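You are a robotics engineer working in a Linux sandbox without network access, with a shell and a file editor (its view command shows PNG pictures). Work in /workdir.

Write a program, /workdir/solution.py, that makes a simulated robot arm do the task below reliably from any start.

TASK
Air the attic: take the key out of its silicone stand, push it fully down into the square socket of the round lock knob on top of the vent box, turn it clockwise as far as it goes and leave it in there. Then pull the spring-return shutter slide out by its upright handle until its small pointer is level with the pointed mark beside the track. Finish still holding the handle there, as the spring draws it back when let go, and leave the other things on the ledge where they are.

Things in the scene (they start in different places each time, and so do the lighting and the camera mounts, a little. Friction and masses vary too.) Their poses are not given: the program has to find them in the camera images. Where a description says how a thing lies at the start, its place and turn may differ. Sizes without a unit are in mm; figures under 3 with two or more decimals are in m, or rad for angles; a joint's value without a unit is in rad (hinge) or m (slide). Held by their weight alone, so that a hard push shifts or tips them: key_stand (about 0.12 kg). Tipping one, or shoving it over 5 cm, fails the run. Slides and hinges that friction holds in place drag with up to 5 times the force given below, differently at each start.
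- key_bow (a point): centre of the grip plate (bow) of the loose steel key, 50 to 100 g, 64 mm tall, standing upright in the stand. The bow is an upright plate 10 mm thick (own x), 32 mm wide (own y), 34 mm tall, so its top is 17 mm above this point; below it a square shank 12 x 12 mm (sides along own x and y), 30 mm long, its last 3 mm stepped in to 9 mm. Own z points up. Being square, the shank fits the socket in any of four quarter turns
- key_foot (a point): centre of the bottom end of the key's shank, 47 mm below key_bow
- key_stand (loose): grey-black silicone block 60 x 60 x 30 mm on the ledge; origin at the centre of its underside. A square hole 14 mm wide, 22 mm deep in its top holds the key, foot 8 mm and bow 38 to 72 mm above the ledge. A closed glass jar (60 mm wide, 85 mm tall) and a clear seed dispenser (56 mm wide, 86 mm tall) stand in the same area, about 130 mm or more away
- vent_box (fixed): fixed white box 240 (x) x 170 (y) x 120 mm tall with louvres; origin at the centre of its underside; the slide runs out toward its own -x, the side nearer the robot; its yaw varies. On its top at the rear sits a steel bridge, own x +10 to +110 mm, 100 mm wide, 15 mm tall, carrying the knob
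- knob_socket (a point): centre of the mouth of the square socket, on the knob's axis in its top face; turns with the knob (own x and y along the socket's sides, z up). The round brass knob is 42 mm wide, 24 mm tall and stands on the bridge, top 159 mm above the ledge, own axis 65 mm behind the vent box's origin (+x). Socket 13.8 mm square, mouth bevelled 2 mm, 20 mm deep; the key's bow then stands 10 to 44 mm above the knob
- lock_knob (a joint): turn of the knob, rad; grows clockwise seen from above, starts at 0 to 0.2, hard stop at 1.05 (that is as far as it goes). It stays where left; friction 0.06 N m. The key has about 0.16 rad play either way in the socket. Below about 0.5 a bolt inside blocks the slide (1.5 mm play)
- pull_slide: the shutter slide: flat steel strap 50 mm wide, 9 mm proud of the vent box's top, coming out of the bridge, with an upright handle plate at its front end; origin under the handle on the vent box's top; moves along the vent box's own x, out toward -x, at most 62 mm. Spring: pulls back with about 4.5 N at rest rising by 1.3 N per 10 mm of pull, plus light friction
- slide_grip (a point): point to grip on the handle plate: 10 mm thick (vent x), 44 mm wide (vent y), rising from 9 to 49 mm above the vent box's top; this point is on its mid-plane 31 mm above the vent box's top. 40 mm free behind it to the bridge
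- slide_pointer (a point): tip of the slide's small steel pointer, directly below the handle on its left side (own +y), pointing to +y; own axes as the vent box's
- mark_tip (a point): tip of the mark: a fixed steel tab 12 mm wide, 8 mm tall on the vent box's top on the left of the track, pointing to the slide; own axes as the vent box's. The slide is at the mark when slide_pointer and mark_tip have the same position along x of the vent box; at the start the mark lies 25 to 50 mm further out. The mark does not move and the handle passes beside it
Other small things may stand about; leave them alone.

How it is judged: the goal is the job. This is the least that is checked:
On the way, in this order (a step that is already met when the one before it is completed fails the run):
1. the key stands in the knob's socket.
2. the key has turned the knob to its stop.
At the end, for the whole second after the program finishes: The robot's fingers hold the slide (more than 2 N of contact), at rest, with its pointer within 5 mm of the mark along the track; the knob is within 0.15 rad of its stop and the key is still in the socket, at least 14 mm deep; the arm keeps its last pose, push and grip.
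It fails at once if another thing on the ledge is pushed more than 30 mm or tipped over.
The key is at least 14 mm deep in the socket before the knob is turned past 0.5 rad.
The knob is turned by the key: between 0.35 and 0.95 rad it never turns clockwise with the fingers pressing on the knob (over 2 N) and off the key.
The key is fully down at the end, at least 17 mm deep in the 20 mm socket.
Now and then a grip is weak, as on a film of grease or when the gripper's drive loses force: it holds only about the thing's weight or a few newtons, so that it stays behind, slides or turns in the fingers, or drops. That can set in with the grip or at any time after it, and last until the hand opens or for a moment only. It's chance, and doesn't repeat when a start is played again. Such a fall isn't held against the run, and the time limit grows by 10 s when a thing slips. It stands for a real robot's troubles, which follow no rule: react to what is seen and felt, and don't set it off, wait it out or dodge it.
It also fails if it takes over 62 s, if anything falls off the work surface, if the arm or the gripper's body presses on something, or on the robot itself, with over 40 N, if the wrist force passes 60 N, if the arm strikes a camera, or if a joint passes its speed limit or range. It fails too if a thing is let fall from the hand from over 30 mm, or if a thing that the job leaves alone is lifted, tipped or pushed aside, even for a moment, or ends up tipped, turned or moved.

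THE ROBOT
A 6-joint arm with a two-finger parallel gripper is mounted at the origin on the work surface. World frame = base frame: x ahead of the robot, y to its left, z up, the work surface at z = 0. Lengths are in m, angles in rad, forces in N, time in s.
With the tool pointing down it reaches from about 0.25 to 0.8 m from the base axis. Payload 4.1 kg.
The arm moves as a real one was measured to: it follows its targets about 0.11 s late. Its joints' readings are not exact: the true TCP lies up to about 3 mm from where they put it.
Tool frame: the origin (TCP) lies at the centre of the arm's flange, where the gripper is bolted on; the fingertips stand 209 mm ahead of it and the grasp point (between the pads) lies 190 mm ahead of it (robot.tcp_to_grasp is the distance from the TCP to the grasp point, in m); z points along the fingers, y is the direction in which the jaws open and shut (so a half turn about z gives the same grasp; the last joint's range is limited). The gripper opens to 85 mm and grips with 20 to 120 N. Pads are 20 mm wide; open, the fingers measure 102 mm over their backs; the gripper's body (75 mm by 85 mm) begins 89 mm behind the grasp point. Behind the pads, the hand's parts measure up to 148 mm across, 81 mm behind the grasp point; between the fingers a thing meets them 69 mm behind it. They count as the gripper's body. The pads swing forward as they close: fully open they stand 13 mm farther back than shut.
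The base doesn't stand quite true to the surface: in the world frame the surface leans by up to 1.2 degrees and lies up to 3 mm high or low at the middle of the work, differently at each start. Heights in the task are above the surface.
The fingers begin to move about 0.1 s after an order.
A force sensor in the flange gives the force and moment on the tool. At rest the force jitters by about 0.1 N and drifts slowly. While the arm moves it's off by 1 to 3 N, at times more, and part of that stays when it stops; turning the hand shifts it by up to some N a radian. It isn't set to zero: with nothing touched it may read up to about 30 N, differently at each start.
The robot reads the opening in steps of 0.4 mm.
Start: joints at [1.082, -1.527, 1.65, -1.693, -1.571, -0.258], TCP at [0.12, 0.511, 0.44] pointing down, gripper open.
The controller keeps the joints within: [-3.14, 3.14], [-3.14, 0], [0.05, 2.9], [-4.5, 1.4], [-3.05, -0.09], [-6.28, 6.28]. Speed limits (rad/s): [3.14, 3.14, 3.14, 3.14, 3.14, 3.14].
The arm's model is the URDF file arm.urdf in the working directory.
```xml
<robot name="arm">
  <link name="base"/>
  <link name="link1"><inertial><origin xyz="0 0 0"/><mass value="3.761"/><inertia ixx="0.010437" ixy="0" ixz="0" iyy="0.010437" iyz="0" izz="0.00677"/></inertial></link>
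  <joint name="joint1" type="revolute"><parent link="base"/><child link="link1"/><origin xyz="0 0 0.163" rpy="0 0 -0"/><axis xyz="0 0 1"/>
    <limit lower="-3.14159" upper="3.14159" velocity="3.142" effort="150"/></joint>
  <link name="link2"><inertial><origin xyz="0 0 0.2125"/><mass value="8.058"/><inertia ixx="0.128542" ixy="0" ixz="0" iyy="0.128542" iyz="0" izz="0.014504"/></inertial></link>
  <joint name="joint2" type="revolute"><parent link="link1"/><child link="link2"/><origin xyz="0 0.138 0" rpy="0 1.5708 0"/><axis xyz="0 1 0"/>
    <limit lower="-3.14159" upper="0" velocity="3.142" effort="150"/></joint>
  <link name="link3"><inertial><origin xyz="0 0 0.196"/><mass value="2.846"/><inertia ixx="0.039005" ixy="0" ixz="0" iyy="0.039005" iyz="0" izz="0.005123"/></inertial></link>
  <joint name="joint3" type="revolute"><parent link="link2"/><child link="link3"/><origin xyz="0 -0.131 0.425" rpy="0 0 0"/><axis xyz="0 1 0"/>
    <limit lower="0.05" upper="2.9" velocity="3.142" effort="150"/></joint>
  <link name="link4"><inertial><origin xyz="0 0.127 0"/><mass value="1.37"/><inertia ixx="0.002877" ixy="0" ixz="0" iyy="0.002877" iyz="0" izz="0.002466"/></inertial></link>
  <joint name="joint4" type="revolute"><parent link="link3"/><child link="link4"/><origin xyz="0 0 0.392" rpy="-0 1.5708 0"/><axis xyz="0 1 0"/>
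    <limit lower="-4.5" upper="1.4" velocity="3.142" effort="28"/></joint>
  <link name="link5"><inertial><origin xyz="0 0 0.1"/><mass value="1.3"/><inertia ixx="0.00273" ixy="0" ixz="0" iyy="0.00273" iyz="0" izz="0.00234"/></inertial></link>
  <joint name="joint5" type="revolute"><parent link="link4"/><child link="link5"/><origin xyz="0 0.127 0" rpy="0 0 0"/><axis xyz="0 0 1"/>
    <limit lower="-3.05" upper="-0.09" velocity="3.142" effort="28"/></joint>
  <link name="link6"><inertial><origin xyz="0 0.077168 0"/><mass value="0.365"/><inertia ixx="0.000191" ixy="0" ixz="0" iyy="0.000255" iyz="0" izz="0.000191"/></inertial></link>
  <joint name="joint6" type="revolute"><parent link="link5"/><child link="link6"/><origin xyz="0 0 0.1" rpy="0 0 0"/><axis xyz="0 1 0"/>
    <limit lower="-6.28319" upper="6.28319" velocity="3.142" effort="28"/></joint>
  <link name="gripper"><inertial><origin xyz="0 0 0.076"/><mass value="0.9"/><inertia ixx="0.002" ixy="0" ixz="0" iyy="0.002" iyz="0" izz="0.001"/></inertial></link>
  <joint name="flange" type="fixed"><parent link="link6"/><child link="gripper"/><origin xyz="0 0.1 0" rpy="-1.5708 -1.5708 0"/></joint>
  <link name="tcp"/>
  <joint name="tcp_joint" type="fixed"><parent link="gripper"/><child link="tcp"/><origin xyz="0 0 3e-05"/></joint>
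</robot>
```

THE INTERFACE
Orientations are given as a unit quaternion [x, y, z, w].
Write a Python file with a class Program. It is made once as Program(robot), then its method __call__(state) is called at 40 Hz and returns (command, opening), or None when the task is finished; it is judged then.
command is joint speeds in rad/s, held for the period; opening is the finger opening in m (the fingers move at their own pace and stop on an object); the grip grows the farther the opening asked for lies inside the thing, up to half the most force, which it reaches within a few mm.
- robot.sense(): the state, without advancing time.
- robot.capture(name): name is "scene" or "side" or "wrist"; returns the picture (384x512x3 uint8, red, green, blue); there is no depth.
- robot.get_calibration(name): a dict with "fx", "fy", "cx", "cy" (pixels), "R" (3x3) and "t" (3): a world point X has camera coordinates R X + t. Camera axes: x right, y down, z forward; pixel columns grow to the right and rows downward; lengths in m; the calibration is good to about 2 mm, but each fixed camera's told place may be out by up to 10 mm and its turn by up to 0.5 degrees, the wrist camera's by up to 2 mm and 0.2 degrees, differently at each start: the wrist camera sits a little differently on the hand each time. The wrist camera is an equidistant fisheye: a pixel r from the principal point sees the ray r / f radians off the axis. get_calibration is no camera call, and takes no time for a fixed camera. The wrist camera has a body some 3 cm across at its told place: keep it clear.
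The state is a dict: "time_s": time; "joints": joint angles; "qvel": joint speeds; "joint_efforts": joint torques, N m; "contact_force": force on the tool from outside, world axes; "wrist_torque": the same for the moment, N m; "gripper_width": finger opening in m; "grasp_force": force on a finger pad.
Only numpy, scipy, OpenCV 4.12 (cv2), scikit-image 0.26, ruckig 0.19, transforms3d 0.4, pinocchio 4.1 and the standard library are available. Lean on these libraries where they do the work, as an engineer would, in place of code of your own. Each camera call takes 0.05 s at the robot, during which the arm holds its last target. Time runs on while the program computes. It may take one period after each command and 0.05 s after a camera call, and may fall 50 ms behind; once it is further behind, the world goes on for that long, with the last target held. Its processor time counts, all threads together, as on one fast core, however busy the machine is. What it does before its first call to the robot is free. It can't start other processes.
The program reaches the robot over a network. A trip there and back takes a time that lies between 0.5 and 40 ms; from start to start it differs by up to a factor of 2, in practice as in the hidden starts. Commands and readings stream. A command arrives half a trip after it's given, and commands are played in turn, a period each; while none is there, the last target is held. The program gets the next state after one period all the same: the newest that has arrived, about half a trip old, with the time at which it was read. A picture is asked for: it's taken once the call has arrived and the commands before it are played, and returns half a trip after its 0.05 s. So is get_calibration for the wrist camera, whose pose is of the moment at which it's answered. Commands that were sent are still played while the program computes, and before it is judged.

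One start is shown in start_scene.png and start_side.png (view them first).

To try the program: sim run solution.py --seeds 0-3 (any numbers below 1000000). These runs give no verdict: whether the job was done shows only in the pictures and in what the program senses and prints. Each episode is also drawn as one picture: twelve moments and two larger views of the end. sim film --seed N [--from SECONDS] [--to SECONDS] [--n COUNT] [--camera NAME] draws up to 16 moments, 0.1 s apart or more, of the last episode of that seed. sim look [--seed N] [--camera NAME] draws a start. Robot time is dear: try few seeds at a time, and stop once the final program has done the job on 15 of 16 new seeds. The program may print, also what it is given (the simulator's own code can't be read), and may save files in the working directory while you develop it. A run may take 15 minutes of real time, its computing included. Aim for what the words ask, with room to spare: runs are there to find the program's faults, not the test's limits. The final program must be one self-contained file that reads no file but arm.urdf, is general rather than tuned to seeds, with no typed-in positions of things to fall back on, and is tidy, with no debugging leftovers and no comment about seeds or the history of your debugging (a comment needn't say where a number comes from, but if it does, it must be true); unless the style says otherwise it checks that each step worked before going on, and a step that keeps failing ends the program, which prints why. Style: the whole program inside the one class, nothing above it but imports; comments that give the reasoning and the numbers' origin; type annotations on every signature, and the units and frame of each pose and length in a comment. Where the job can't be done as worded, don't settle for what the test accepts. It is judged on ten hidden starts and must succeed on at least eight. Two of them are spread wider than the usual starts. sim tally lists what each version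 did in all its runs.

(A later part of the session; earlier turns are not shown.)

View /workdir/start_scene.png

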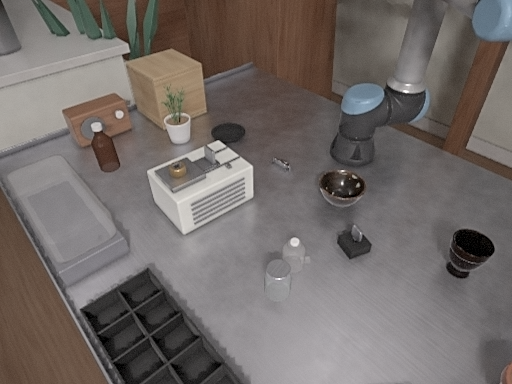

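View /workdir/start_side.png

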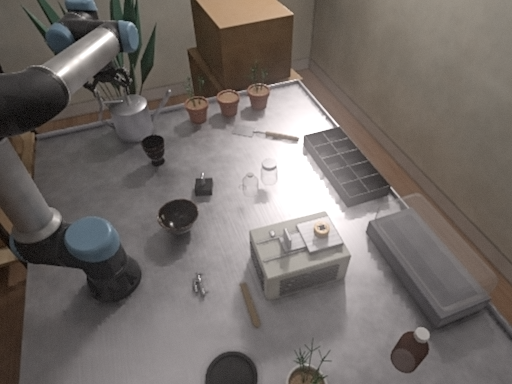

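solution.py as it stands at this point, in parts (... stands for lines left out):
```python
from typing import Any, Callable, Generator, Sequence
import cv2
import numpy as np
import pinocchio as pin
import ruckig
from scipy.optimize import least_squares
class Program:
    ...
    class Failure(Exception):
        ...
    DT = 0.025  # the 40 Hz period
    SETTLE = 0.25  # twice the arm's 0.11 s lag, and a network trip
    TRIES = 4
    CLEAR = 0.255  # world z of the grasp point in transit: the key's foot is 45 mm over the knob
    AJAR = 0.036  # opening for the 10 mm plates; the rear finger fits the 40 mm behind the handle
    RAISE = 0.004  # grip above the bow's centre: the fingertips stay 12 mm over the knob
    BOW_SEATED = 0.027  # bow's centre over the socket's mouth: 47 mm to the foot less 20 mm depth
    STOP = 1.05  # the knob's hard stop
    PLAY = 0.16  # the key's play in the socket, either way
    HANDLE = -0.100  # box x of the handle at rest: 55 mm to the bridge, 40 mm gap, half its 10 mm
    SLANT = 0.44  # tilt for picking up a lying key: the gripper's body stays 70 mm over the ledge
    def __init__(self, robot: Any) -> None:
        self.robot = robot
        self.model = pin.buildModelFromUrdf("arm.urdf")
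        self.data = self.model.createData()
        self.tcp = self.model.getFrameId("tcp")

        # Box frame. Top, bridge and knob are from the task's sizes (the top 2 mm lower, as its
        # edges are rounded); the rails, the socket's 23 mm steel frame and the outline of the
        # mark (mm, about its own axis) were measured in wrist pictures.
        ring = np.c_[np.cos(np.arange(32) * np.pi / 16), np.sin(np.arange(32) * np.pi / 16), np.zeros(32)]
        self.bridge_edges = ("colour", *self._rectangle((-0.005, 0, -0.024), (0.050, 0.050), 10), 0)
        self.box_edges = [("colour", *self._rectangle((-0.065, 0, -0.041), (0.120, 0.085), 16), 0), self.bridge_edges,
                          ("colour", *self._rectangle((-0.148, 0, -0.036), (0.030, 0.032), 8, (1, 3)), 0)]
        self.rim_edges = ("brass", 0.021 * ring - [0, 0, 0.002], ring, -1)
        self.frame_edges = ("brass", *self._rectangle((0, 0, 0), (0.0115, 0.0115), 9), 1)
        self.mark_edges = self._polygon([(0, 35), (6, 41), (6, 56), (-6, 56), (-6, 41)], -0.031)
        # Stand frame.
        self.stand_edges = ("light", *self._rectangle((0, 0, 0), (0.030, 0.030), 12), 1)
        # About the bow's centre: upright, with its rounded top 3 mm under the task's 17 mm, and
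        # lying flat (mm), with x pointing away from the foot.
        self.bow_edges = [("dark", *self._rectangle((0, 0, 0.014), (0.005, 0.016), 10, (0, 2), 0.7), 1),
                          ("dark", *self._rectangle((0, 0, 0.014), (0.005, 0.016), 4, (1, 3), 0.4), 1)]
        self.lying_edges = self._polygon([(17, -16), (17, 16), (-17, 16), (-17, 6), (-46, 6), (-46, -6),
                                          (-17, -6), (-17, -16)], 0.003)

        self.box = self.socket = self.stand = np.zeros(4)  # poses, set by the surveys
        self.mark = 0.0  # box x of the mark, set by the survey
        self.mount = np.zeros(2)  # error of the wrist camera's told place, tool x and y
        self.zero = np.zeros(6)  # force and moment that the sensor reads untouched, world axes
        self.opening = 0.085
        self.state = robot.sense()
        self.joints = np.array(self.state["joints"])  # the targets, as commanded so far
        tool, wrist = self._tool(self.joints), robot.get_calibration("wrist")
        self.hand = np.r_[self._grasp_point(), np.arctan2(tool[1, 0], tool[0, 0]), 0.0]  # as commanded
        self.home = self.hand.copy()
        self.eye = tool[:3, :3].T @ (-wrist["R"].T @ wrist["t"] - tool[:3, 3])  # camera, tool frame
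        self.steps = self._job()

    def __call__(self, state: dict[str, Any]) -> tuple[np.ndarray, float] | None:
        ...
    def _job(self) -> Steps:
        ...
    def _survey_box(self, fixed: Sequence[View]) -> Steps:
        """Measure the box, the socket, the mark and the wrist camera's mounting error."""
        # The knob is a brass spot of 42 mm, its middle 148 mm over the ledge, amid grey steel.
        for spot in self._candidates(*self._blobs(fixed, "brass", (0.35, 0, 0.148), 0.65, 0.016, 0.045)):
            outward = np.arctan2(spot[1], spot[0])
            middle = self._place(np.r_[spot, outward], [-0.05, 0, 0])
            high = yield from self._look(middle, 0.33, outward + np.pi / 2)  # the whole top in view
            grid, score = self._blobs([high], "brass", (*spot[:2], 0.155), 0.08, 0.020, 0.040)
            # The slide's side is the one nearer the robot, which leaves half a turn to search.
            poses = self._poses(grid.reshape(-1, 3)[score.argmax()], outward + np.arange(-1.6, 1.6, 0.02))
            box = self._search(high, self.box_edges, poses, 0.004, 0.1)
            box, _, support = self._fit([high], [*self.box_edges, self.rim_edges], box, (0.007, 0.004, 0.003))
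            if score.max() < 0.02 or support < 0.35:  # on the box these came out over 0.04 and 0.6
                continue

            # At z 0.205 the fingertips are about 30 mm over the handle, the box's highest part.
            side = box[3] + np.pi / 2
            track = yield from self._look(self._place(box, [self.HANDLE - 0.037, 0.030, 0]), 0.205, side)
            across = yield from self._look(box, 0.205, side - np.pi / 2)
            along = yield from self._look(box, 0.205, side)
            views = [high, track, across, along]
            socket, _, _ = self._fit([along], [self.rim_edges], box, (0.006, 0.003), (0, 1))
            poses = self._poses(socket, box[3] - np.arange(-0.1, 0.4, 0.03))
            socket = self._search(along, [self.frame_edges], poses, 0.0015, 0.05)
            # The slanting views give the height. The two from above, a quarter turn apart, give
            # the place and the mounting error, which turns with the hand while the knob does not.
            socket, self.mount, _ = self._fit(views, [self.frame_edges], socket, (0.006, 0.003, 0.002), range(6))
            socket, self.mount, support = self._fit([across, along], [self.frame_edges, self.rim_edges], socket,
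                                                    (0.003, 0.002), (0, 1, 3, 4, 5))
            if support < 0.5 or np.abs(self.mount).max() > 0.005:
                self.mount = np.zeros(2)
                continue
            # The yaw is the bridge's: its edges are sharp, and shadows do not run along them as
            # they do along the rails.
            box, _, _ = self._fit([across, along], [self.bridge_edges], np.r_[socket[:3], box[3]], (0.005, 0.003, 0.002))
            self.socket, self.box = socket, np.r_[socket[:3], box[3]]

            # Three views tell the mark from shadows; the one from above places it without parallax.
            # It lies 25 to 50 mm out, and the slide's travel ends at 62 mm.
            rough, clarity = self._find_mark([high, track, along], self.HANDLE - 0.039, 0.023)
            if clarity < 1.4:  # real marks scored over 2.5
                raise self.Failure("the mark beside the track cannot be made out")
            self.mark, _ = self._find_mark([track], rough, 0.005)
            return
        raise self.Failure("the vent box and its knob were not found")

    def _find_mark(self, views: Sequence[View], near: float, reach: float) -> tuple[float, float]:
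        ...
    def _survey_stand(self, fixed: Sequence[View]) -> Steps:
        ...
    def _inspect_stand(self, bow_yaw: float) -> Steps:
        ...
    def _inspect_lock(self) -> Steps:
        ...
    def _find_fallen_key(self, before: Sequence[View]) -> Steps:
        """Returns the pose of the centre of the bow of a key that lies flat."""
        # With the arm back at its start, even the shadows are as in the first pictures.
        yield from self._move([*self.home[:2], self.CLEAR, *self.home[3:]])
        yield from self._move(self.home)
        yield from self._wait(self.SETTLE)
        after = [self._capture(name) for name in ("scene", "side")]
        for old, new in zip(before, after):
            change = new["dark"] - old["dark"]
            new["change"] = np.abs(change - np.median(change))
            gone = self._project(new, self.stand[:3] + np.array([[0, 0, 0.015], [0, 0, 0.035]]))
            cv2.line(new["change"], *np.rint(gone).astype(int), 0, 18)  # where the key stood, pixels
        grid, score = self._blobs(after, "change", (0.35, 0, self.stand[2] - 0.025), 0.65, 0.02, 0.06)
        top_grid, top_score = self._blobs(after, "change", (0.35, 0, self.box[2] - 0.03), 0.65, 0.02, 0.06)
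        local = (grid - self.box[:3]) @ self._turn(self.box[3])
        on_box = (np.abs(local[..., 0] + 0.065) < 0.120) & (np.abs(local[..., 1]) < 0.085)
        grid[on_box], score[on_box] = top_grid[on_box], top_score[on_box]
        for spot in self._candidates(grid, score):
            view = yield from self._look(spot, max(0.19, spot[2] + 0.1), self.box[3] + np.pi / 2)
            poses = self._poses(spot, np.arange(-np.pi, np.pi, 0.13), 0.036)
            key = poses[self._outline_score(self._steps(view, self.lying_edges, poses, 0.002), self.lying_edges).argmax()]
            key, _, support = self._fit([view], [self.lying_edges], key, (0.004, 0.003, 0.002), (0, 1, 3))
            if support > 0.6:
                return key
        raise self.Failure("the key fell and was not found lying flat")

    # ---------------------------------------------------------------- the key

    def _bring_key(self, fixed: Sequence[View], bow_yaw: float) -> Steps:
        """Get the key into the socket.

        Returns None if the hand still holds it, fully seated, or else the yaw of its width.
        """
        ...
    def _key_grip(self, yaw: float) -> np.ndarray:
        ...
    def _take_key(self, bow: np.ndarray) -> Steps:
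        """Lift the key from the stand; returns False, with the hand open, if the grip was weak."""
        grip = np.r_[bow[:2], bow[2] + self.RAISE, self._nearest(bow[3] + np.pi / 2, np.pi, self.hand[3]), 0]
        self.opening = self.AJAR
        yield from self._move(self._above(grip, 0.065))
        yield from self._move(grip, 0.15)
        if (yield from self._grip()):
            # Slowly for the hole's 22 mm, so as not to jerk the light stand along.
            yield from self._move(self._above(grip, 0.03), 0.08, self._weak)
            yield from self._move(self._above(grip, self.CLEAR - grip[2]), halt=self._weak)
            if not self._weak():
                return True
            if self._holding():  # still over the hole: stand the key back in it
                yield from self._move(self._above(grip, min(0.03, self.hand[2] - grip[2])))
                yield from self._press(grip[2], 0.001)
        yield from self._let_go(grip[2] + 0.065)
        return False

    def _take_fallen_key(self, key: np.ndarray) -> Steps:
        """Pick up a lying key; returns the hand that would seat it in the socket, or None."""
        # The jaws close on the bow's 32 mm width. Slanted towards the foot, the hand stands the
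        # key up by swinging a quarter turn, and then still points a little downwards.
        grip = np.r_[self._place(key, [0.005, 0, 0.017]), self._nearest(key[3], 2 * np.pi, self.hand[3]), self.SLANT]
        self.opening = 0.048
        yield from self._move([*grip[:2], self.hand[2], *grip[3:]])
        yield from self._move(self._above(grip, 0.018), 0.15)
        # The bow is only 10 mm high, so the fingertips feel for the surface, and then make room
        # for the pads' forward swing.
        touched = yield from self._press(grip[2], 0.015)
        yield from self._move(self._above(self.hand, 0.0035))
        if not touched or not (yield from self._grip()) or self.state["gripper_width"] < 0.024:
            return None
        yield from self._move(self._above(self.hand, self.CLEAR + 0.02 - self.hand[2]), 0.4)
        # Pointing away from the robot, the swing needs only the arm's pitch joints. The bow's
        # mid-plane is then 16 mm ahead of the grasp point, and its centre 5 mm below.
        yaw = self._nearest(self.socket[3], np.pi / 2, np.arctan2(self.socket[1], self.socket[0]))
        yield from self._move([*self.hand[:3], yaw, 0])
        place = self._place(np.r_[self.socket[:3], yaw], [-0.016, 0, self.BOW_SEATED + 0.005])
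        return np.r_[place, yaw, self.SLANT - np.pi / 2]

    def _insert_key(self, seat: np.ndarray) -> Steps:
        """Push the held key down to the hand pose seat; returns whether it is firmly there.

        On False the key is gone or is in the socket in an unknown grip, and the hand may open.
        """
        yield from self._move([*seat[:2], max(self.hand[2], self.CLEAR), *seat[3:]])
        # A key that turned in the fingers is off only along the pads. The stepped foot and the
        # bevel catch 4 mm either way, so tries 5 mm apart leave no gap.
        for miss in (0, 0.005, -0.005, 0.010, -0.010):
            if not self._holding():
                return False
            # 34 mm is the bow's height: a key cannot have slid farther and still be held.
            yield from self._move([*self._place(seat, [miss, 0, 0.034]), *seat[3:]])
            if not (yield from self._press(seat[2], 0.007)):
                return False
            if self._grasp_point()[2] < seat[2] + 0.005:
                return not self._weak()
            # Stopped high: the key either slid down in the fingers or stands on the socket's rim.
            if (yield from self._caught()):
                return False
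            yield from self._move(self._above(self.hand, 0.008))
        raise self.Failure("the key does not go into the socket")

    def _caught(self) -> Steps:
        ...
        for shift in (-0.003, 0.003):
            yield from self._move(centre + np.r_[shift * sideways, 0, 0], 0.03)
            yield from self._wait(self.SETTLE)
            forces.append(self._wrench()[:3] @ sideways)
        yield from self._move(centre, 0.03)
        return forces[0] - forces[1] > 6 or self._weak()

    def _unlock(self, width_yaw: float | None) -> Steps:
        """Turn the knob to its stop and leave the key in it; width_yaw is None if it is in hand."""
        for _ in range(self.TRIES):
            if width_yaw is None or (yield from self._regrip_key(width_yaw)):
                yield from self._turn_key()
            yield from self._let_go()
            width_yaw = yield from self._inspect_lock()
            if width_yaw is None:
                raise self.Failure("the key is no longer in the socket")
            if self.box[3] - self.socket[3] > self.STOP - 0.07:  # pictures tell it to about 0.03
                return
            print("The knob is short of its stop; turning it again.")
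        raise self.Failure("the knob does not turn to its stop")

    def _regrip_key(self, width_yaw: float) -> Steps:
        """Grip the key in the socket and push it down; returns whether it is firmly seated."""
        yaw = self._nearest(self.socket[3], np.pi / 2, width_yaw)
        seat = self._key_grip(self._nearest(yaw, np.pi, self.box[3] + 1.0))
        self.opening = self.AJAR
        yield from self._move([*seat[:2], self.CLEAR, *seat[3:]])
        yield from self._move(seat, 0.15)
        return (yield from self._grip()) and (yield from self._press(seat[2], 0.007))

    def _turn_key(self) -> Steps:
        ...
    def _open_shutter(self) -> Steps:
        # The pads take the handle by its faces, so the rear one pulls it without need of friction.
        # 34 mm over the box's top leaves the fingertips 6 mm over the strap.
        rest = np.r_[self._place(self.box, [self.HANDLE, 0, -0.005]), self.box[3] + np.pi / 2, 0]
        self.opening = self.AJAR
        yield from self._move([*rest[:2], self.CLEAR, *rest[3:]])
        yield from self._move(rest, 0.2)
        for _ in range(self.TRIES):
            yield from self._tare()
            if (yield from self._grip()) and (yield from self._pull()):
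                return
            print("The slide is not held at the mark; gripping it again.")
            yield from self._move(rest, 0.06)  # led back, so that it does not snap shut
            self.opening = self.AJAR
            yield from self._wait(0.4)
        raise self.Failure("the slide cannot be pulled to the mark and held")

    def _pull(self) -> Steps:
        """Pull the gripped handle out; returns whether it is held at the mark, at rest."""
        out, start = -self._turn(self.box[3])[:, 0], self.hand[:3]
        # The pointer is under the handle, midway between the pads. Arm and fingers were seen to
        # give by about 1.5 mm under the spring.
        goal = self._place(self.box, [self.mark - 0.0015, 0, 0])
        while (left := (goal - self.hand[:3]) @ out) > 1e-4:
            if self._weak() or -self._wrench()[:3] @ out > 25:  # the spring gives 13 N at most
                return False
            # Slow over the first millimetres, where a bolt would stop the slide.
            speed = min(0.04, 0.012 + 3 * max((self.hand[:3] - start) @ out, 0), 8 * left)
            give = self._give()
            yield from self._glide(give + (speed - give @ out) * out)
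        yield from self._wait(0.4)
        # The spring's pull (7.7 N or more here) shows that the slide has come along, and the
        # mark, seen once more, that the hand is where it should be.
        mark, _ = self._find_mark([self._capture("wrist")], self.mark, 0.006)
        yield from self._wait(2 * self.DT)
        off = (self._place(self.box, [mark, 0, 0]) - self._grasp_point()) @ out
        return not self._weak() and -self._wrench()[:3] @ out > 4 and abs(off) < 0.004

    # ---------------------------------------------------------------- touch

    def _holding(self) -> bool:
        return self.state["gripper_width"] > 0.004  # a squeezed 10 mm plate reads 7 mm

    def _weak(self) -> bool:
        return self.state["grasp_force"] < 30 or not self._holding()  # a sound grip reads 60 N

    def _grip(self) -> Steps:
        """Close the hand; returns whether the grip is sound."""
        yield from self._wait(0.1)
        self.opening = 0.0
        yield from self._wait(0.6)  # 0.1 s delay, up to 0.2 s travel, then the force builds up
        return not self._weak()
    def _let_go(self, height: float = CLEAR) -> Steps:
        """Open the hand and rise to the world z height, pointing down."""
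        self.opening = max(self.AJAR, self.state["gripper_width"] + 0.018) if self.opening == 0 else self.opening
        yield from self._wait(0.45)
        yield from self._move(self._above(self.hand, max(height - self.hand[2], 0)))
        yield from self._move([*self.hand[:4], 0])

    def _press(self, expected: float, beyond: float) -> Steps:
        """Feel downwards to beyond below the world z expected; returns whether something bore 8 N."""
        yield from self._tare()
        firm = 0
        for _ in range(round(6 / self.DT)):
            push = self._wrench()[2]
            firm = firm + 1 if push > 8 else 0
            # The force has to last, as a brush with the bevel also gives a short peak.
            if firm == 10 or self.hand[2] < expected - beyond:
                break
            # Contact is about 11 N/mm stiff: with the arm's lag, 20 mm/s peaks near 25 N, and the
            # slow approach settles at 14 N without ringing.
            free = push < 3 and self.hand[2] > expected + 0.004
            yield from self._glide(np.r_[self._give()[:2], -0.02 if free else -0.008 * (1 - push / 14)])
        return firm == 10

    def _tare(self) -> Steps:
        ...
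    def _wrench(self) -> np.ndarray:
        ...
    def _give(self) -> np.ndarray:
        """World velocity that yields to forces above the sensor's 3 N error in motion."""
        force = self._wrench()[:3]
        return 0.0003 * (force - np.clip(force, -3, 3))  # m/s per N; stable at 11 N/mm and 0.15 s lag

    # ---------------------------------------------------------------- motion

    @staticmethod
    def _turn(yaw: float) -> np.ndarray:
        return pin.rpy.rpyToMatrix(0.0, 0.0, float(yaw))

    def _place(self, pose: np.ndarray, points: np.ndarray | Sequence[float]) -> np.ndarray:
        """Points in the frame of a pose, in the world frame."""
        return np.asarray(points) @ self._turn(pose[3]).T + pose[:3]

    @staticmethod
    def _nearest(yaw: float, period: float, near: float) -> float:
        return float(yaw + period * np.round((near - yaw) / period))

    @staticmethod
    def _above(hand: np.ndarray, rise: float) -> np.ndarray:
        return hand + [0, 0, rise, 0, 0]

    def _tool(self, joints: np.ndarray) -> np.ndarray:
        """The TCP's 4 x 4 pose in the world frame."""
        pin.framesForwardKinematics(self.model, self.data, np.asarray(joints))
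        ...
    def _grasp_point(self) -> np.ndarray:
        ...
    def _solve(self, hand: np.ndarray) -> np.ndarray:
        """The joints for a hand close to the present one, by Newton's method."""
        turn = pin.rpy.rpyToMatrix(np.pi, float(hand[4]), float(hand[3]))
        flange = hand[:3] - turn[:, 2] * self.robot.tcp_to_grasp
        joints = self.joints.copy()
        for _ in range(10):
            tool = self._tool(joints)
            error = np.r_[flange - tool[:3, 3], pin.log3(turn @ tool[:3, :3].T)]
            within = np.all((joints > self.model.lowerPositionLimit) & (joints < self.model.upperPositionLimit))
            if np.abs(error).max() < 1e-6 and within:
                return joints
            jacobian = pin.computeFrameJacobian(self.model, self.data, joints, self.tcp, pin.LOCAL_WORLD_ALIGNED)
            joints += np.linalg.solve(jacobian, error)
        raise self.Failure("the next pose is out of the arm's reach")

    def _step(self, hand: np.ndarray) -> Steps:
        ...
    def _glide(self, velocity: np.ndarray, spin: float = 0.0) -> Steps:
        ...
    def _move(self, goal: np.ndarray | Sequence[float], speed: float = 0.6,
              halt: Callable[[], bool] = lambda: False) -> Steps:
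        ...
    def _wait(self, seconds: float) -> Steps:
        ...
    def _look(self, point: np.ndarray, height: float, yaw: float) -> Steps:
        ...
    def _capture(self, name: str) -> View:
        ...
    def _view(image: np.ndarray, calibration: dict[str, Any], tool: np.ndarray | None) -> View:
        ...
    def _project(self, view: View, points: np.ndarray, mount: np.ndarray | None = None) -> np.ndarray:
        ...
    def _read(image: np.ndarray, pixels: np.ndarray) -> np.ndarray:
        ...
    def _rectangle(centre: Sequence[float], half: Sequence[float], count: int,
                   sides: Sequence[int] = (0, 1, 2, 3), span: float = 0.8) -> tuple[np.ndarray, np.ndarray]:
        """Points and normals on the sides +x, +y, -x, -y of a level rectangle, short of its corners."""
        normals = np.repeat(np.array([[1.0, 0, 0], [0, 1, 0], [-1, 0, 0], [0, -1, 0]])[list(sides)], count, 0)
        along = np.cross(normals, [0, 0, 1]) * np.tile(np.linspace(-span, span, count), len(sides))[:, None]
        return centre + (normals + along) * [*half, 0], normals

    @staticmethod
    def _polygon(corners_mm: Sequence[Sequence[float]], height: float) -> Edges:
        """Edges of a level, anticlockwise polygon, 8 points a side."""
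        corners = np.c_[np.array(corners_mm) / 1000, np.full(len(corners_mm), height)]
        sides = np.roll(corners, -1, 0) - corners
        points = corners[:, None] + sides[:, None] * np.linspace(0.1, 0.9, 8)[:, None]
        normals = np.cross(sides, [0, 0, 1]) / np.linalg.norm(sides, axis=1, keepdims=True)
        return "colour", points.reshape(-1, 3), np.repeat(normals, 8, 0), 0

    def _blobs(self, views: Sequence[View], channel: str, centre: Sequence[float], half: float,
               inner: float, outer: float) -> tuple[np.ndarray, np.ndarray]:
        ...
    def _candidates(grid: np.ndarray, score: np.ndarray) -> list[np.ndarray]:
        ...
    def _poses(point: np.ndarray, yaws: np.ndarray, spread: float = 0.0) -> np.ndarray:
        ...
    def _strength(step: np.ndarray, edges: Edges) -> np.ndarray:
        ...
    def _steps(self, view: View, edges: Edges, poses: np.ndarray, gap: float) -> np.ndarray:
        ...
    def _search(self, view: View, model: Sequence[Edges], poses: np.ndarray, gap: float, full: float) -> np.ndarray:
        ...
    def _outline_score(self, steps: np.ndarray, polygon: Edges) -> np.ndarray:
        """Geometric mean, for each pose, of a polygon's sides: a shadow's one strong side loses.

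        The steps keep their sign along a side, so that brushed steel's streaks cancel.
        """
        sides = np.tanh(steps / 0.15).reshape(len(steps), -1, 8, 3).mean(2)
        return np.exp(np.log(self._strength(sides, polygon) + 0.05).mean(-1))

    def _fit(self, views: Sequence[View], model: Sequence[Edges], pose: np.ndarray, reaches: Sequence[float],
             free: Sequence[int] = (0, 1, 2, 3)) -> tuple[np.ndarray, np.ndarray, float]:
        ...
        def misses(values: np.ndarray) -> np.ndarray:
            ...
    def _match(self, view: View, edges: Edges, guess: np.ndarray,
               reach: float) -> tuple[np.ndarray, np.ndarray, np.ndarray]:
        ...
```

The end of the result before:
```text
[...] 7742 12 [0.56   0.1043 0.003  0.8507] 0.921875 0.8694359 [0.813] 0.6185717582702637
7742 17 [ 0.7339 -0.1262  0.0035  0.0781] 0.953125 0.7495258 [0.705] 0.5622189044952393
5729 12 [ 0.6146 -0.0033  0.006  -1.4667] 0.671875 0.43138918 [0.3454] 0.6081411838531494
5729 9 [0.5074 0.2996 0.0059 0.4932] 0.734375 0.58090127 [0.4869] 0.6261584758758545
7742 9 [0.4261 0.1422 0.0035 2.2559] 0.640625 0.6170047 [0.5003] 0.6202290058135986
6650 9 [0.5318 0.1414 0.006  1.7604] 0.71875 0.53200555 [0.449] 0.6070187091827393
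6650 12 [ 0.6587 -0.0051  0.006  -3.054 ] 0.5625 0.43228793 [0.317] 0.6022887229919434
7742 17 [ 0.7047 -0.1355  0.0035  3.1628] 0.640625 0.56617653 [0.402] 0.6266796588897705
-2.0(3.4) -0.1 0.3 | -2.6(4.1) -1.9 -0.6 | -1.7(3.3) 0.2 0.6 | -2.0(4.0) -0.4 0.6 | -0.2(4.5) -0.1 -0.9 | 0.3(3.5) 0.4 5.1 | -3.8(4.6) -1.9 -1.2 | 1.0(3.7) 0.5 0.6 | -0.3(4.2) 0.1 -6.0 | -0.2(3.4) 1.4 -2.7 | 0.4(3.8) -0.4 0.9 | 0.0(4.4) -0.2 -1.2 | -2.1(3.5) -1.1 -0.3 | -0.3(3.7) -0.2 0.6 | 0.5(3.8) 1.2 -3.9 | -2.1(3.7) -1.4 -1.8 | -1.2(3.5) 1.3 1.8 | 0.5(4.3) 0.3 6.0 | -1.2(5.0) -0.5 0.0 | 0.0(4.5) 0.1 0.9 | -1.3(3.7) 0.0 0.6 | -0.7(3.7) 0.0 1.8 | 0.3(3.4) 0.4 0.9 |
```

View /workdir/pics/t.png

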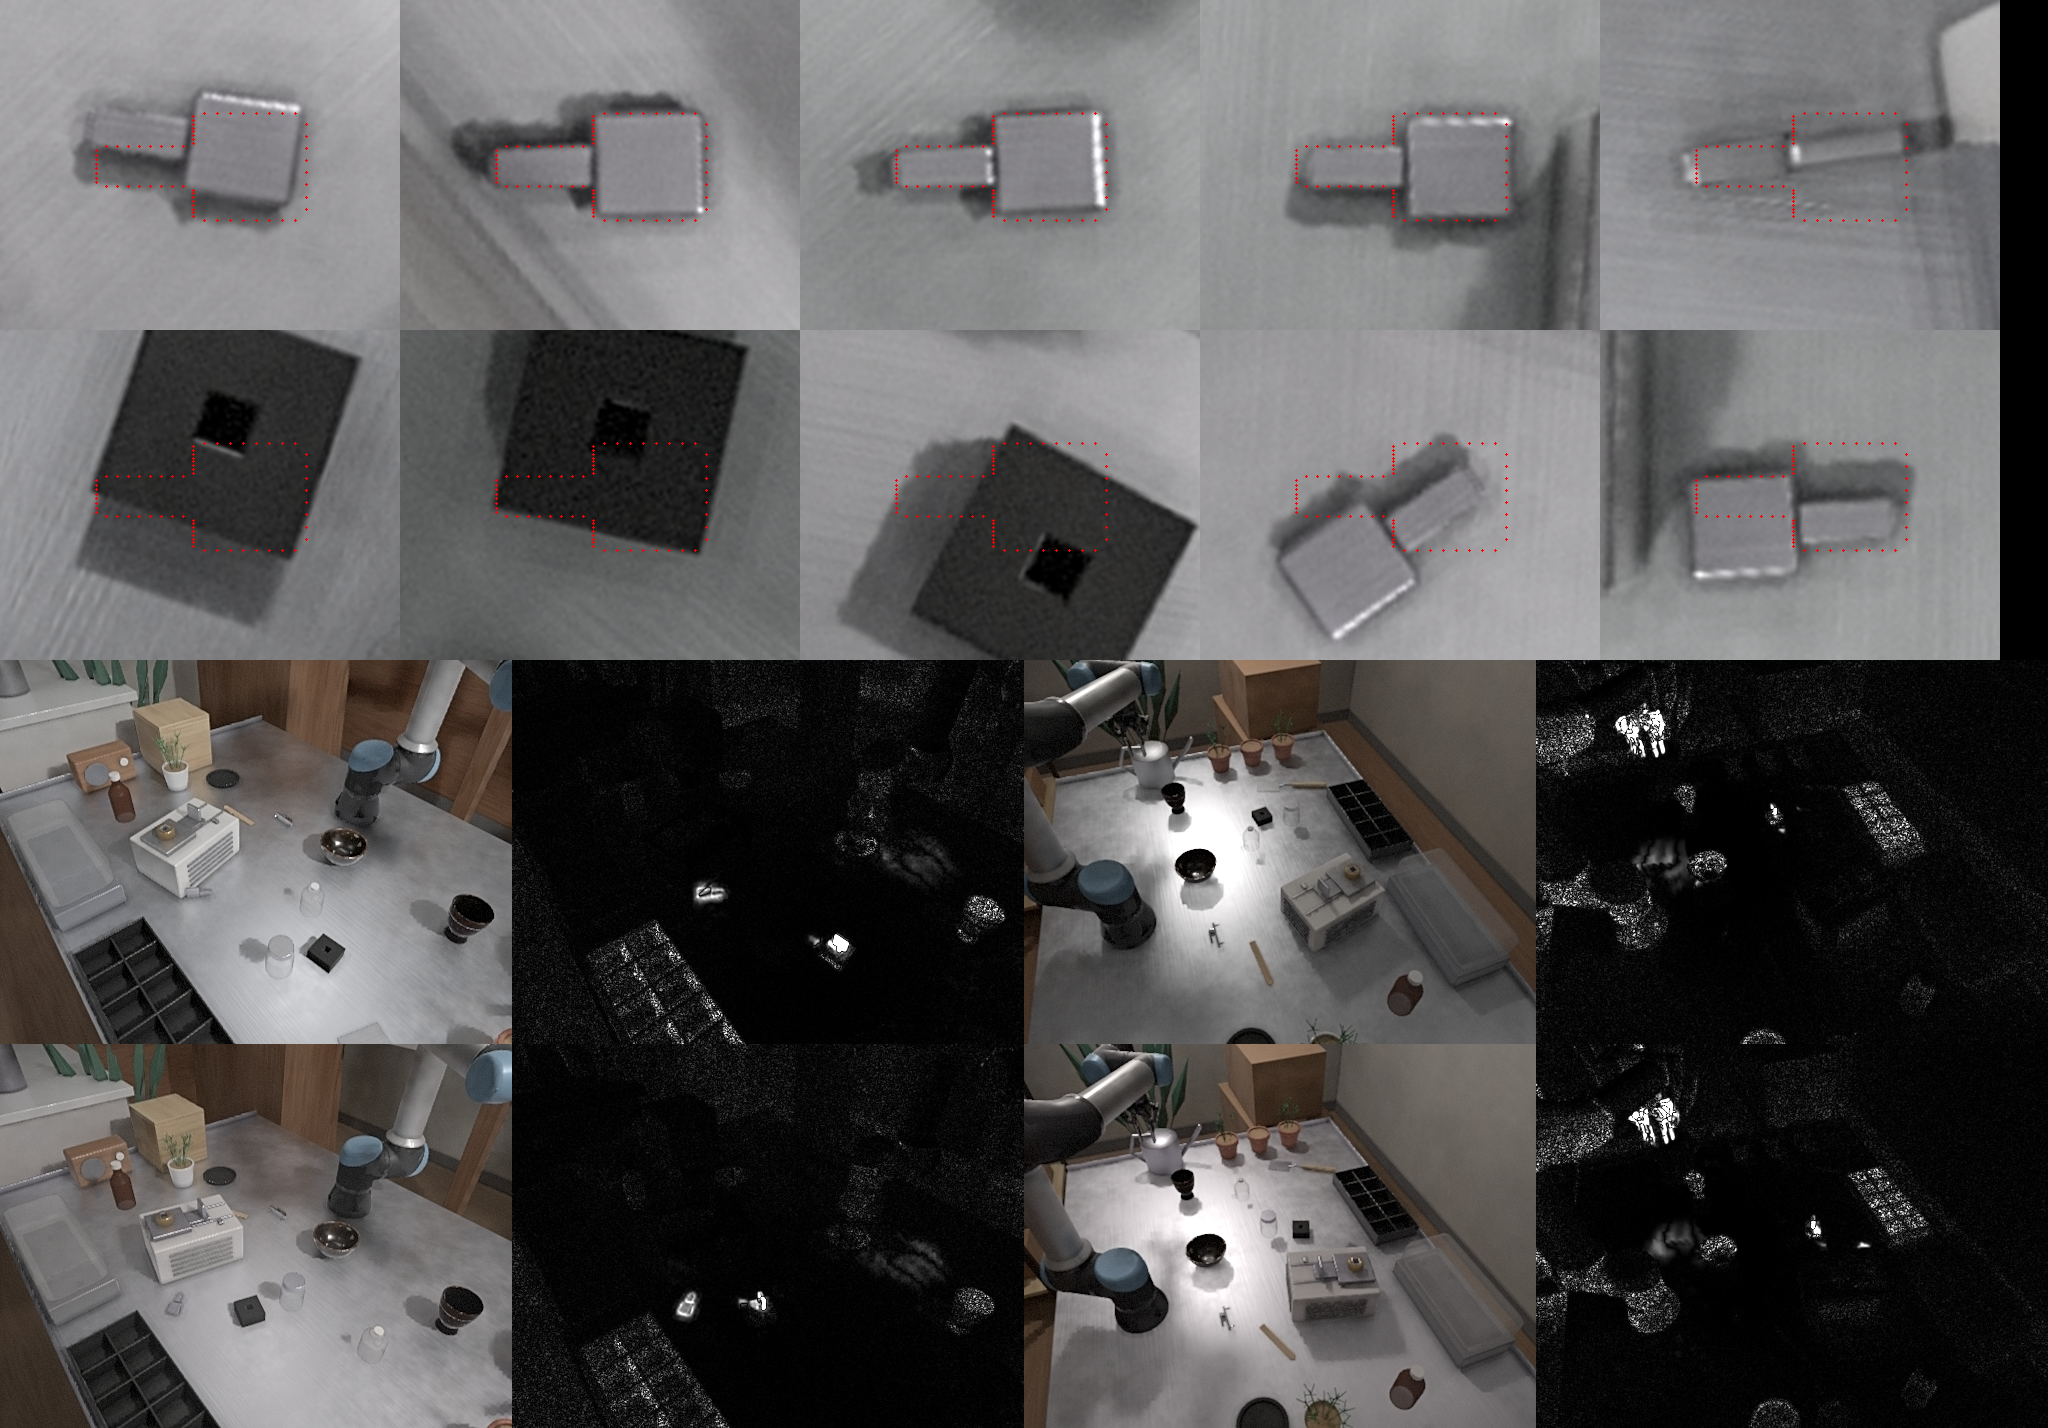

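```bash
cd /workdir; python3 - <<'E'
s=open('solution.py').read()
def rep(a,b):
    global s
    assert s.count(a)==1,(a,s.count(a)); s=s.replace(a,b)
def between(a,b,new):
    global s
    i=s.index(a); j=s.index(b,i); s=s[:i]+new+s[j:]
rep("self.mark_edges = self._polygon([(0, 35), (6, 41), (6, 56), (-6, 56), (-6, 41)], -0.031)",
    'self.mark_edges = ("colour", *self._polygon([(0, 35), (6, 41), (6, 56), (-6, 56), (-6, 41)], -0.031), 0)')
between("        self.lying_edges =","\n        self.box = self.socket",'''        lying = [(17, -16), (17, 16), (-17, 16), (-17, 6), (-45, 6), (-45, -6), (-17, -6), (-17, -16)]
        self.lying_edges = ("dark", *self._polygon(lying, 0.003), 1)
''')
rep("lying flat (mm), with x pointing away from the foot.","lying flat (mm), with x pointing away from the foot and its contact shadow all round.")
rep('''height: float) -> Edges:
        """Edges of a level, anticlockwise polygon, 8 points a side."""''','''height: float) -> tuple[np.ndarray, np.ndarray]:
        """Points and normals of a level, anticlockwise polygon, 8 a side."""''')
rep('return "colour", points.reshape(-1, 3), np.repeat(normals, 8, 0), 0','return points.reshape(-1, 3), np.repeat(normals, 8, 0)')
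rep("reshape(len(steps), -1, 8, 3).mean(2)","reshape(len(steps), -1, 8, *steps.shape[2:]).mean(2)")
rep("np.log(self._strength(sides, polygon) + 0.05)","np.log(np.maximum(self._strength(sides, polygon), 0) + 0.05)")
rep("        self.mark = 0.0  # box x of the mark, set by the survey\n","        self.mark, self.mark_view = 0.0, {}  # box x of the mark and the view from above it, likewise\n")
rep("            self.mark, _ = self._find_mark([track], rough, 0.005)\n","            self.mark, self.mark_view = self._find_mark([track], rough, 0.005)[0], track\n")
rep("if clarity < 1.4:  # real marks scored over 2.5","if clarity < 1.6:  # real marks scored over 3")
rep("        yield from self._move([*self.home[:2], self.CLEAR, *self.home[3:]])\n        yield from self._move(self.home)\n",
    "        self.opening = 0.085\n        yield from self._move([*self.hand[:2], self.CLEAR, *self.hand[3:]], 0.4)\n        yield from self._move(self.home)\n")
rep('change = new["dark"] - old["dark"]','change = cv2.GaussianBlur(new["dark"] - old["dark"], (0, 0), 1.0)')
between("            poses = self._poses(spot, np.arange(-np.pi, np.pi, 0.13), 0.036)","    # ---------------------------------------------------------------- the key",'''            poses = self._poses(spot, np.arange(-np.pi, np.pi, 0.13), 0.039)
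            key = poses[self._outline_score(self._steps(view, self.lying_edges, poses, 0.002), self.lying_edges).argmax()]
            key, _, _ = self._fit([view], [self.lying_edges], key, (0.003, 0.002), (0, 1, 3))
            if self._outline_score(self._steps(view, self.lying_edges, key[None], 0.0012), self.lying_edges)[0] > 0.45:
                return key
        raise self.Failure("the key fell and was not found lying flat")

''')
rep("""                yield from self._press(grip[2], 0.001)""","""                yield from self._tare()
                yield from self._press(grip[2], 0.001)""")
between("        self.opening = 0.048\n","        if not touched",'''        if not self._has_room(grip):
            raise self.Failure("the key fell too close to the box or the stand for the hand to take it")
        self.opening = 0.048
        yield from self._move([*grip[:2], self.hand[2], *grip[3:]])
        yield from self._move(self._above(grip, 0.022), 0.2)
        # The bow is only 10 mm high, so the fingertips feel for the surface, and then make room
        # for the pads' forward swing.
        yield from self._tare()
        touched = yield from self._press(grip[2], 0.015)
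        yield from self._move(self._above(self.hand, 0.0045))
''')
between("    def _insert_key(","    def _unlock(",'''    def _has_room(self, hand: np.ndarray) -> bool:
        """Whether the hand, open to 48 mm, stays 4 mm clear of the box, its bridge and the stand."""
        # Cross-sections from the task's sizes: half x, half y, z ahead of the grasp point.
        sections = np.array([(0.010, 0.033, 0.015), (0.012, 0.040, -0.020), (0.020, 0.068, -0.075),
                             (0.038, 0.043, -0.089), (0.038, 0.043, -0.190)])
        sizes = np.linspace(sections[:-1], sections[1:], 6).reshape(-1, 3)
        points = np.vstack([sizes * [x, y, 1] for x in (-1, 0, 1) for y in (-1, 0, 1)])
        camera = self.eye - [0, 0, self.robot.tcp_to_grasp] + 0.02 * np.vstack([np.eye(3), -np.eye(3)])
        points = np.vstack([points, camera]) @ self._attitude(hand).T + hand[:3]
        # Each solid: the pose of its frame, the centre of its top in that frame, its half sizes.
        solids = [(self.box, (-0.065, 0, -0.039), (0.120, 0.085)), (self.box, (-0.005, 0, -0.024), (0.050, 0.050)),
                  (self.box, (0, 0, 0), (0.021, 0.021)), (self.box, (self.HANDLE, 0, 0.010), (0.005, 0.022)),
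                  (self.stand, (0, 0, 0), (0.030, 0.030))]
        for pose, top, half in solids:
            local = (points - pose[:3]) @ self._turn(pose[3]) - top
            if np.any((local[:, 2] < 0) & np.all(np.abs(local[:, :2]) < np.add(half, 0.004), 1)):
                return False
        return True

    def _insert_key(self, seat: np.ndarray) -> Steps:
        """Push the held key down to the hand pose seat; returns whether it is firmly there.

        On False the key is gone or is in the socket in an unknown grip, and the hand may open.
        """
        yield from self._move([*seat[:2], max(self.hand[2], self.CLEAR), *seat[3:]])
        if not self._holding():
            return False
        # 34 mm is the bow's height: a key cannot have slid farther down and still be held.
        yield from self._move(self._above(seat, 0.034))
        yield from self._tare()
        firm = yield from self._press(seat[2], 0.007)
        if firm and self._grasp_point()[2] > seat[2] + 0.012:  # the rim stops it 15 to 20 mm high
            yield from self._seek_socket()
            firm = yield from self._press(seat[2], 0.007)
        return firm and self._grasp_point()[2] < seat[2] + 0.005 and not self._weak()

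    def _seek_socket(self) -> Steps:
        """Spiral outwards, bearing lightly, until the key sinks or the socket's walls hold it."""
        centre, level, angle = self.hand[:2], self._grasp_point()[2], 0.0
        growth = 0.0025 / (2 * np.pi)  # 2.5 mm a turn, under the 2.9 mm that play and bevel catch
        for _ in range(round(10 / self.DT)):
            force = self._wrench()[:3]
            # Walls on its sides mean that it had slid down in the fingers and is in already.
            if self._grasp_point()[2] < level - 0.005 or np.linalg.norm(force[:2]) > 16 or self._weak():
                return
            if growth * angle > 0.009:
                break
            if force[2] > 3:  # over the hole it goes straight down; elsewhere on at 12 mm/s
                angle += 0.012 * self.DT / (growth * np.hypot(1, angle))
            place = centre + growth * angle * np.array([np.cos(angle), np.sin(angle)])
            sink = 0.0007 * (7 - force[2]) * self.DT  # settles at 7 N
            yield from self._step(np.r_[place, self.hand[2] - sink, self.hand[3:]])
        raise self.Failure("the key does not go into the socket")

''')
rep("""        yield from self._move(seat, 0.15)
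        return (yield from self._grip()) and""","""        yield from self._move(seat, 0.15)
        yield from self._tare()
        return (yield from self._grip()) and""")
rep('''"""Feel downwards to beyond below the world z expected; returns whether something bore 8 N."""
        yield from self._tare()
''','''"""Feel downwards, at most to beyond below the world z expected; returns whether 8 N was borne."""
''')
between("    def _pull(self)","    # ---------------------------------------------------------------- touch",'''    def _pull(self) -> Steps:
        """Pull the gripped handle out; returns whether it is held at the mark, at rest."""
        out = -self._turn(self.box[3])[:, 0]
        if not (yield from self._draw(out)):
            return False
        # With the hand beside it, the mark is seen once more, in other shadows.
        yield from self._wait(self.SETTLE)
        self.mark, _ = self._find_mark([self.mark_view, self._capture("wrist")], self.mark, 0.005)
        if not (yield from self._draw(out)):
            return False
        yield from self._wait(0.5)
        # The spring's pull, 7.7 N or more here, shows that the slide has come along.
        left = (self._place(self.box, [self.mark, 0, 0]) - self._grasp_point()) @ out
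        return not self._weak() and -self._wrench()[:3] @ out > 3 and abs(left) < 0.003

    def _draw(self, out: np.ndarray) -> Steps:
        """Move along the world direction out to the mark; returns False if grip or slide fail."""
        # The pointer is under the handle, midway between the pads. Arm and fingers were seen to
        # give by about 1.5 mm under the spring.
        rest, goal = (self._place(self.box, [x, 0, 0]) for x in (self.HANDLE, self.mark - 0.0015))
        while abs(left := (goal - self.hand[:3]) @ out) > 1e-4:
            if self._weak() or -self._wrench()[:3] @ out > 25:  # the spring gives 13 N at most
                return False
            # Slow over the first millimetres, where a bolt would stop the slide.
            speed = min(0.04, 0.012 + 3 * max((self.hand[:3] - rest) @ out, 0), 8 * left)
            give = self._give()
            yield from self._glide(give + (speed - give @ out) * out)
        return True

''')
rep("        turn = pin.rpy.rpyToMatrix(np.pi, float(hand[4]), float(hand[3]))\n","        turn = self._attitude(hand)\n")
rep("    def _place(self,",'''    @staticmethod
    def _attitude(hand: np.ndarray) -> np.ndarray:
        """The tool's axes in the world frame."""
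        return pin.rpy.rpyToMatrix(np.pi, float(hand[4]), float(hand[3]))

    def _place(self,''')
rep("""        self.opening = max(self.AJAR, self.state["gripper_width"] + 0.018) if self.opening == 0 else self.opening
""","""        self.opening = max(self.AJAR, self.state["gripper_width"] + 0.018)
""")
open('solution.py','w').write(s)
w=open('dev/wrap.txt').read()
w=w.replace("""    def _caught(s):
        r=yield from super()._caught(); s._note('caught',r); return r""","""    def _seek_socket(s):
        h=s.hand.copy(); r=yield from super()._seek_socket(); s._note('seek',((s.hand-h)[:3]*1e3).round(1),s._wrench()[:3].round(1)); return r""")
w=w.replace("quiet=False); return r","quiet=len(a[0])==3); return r")
open('dev/wrap.txt','w').write(w)
E
python3 dev/t10.py | head -10
```

View /workdir/pics/t.png

```text
6650 12 [0.6883 0.0199 0.006  0.6999] 0.78125 0.3258212 [0.482] 0.7517361640930176
6650 17 [ 0.7276 -0.2666  0.006   2.4488] 0.796875 0.55549383 [0.5289] 0.603687047958374
7742 12 [0.5601 0.1041 0.003  0.8462] 0.796875 0.593348 [0.5749] 0.534738302230835
7742 17 [ 0.7378 -0.1255  0.0035  0.0898] 0.84375 0.48847783 [0.5564] 0.5701436996459961
5729 12 [ 0.6073 -0.0045  0.006   1.8087] 0.5 0.24755578 [0.1981] 0.5835249423980713
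5729 9 [0.4769 0.3394 0.0059 2.4512] 0.5 0.21019056 [0.162] 0.5153007507324219
7742 9 [0.4116 0.1504 0.0035 2.2368] 0.53125 0.2338785 [0.1689] 0.5038425922393799
6650 9 [0.525  0.1512 0.006  2.561 ] 0.40625 0.22395948 [0.1579] 0.5290822982788086
6650 12 [ 0.6496  0.0038  0.006  -3.0406] 0.421875 0.23055294 [0.1986] 0.594275712966919
7742 17 [ 0.7031 -0.1616  0.0035 -2.9793] 0.53125 0.30945227 [0.2732] 0.5552577972412109
```

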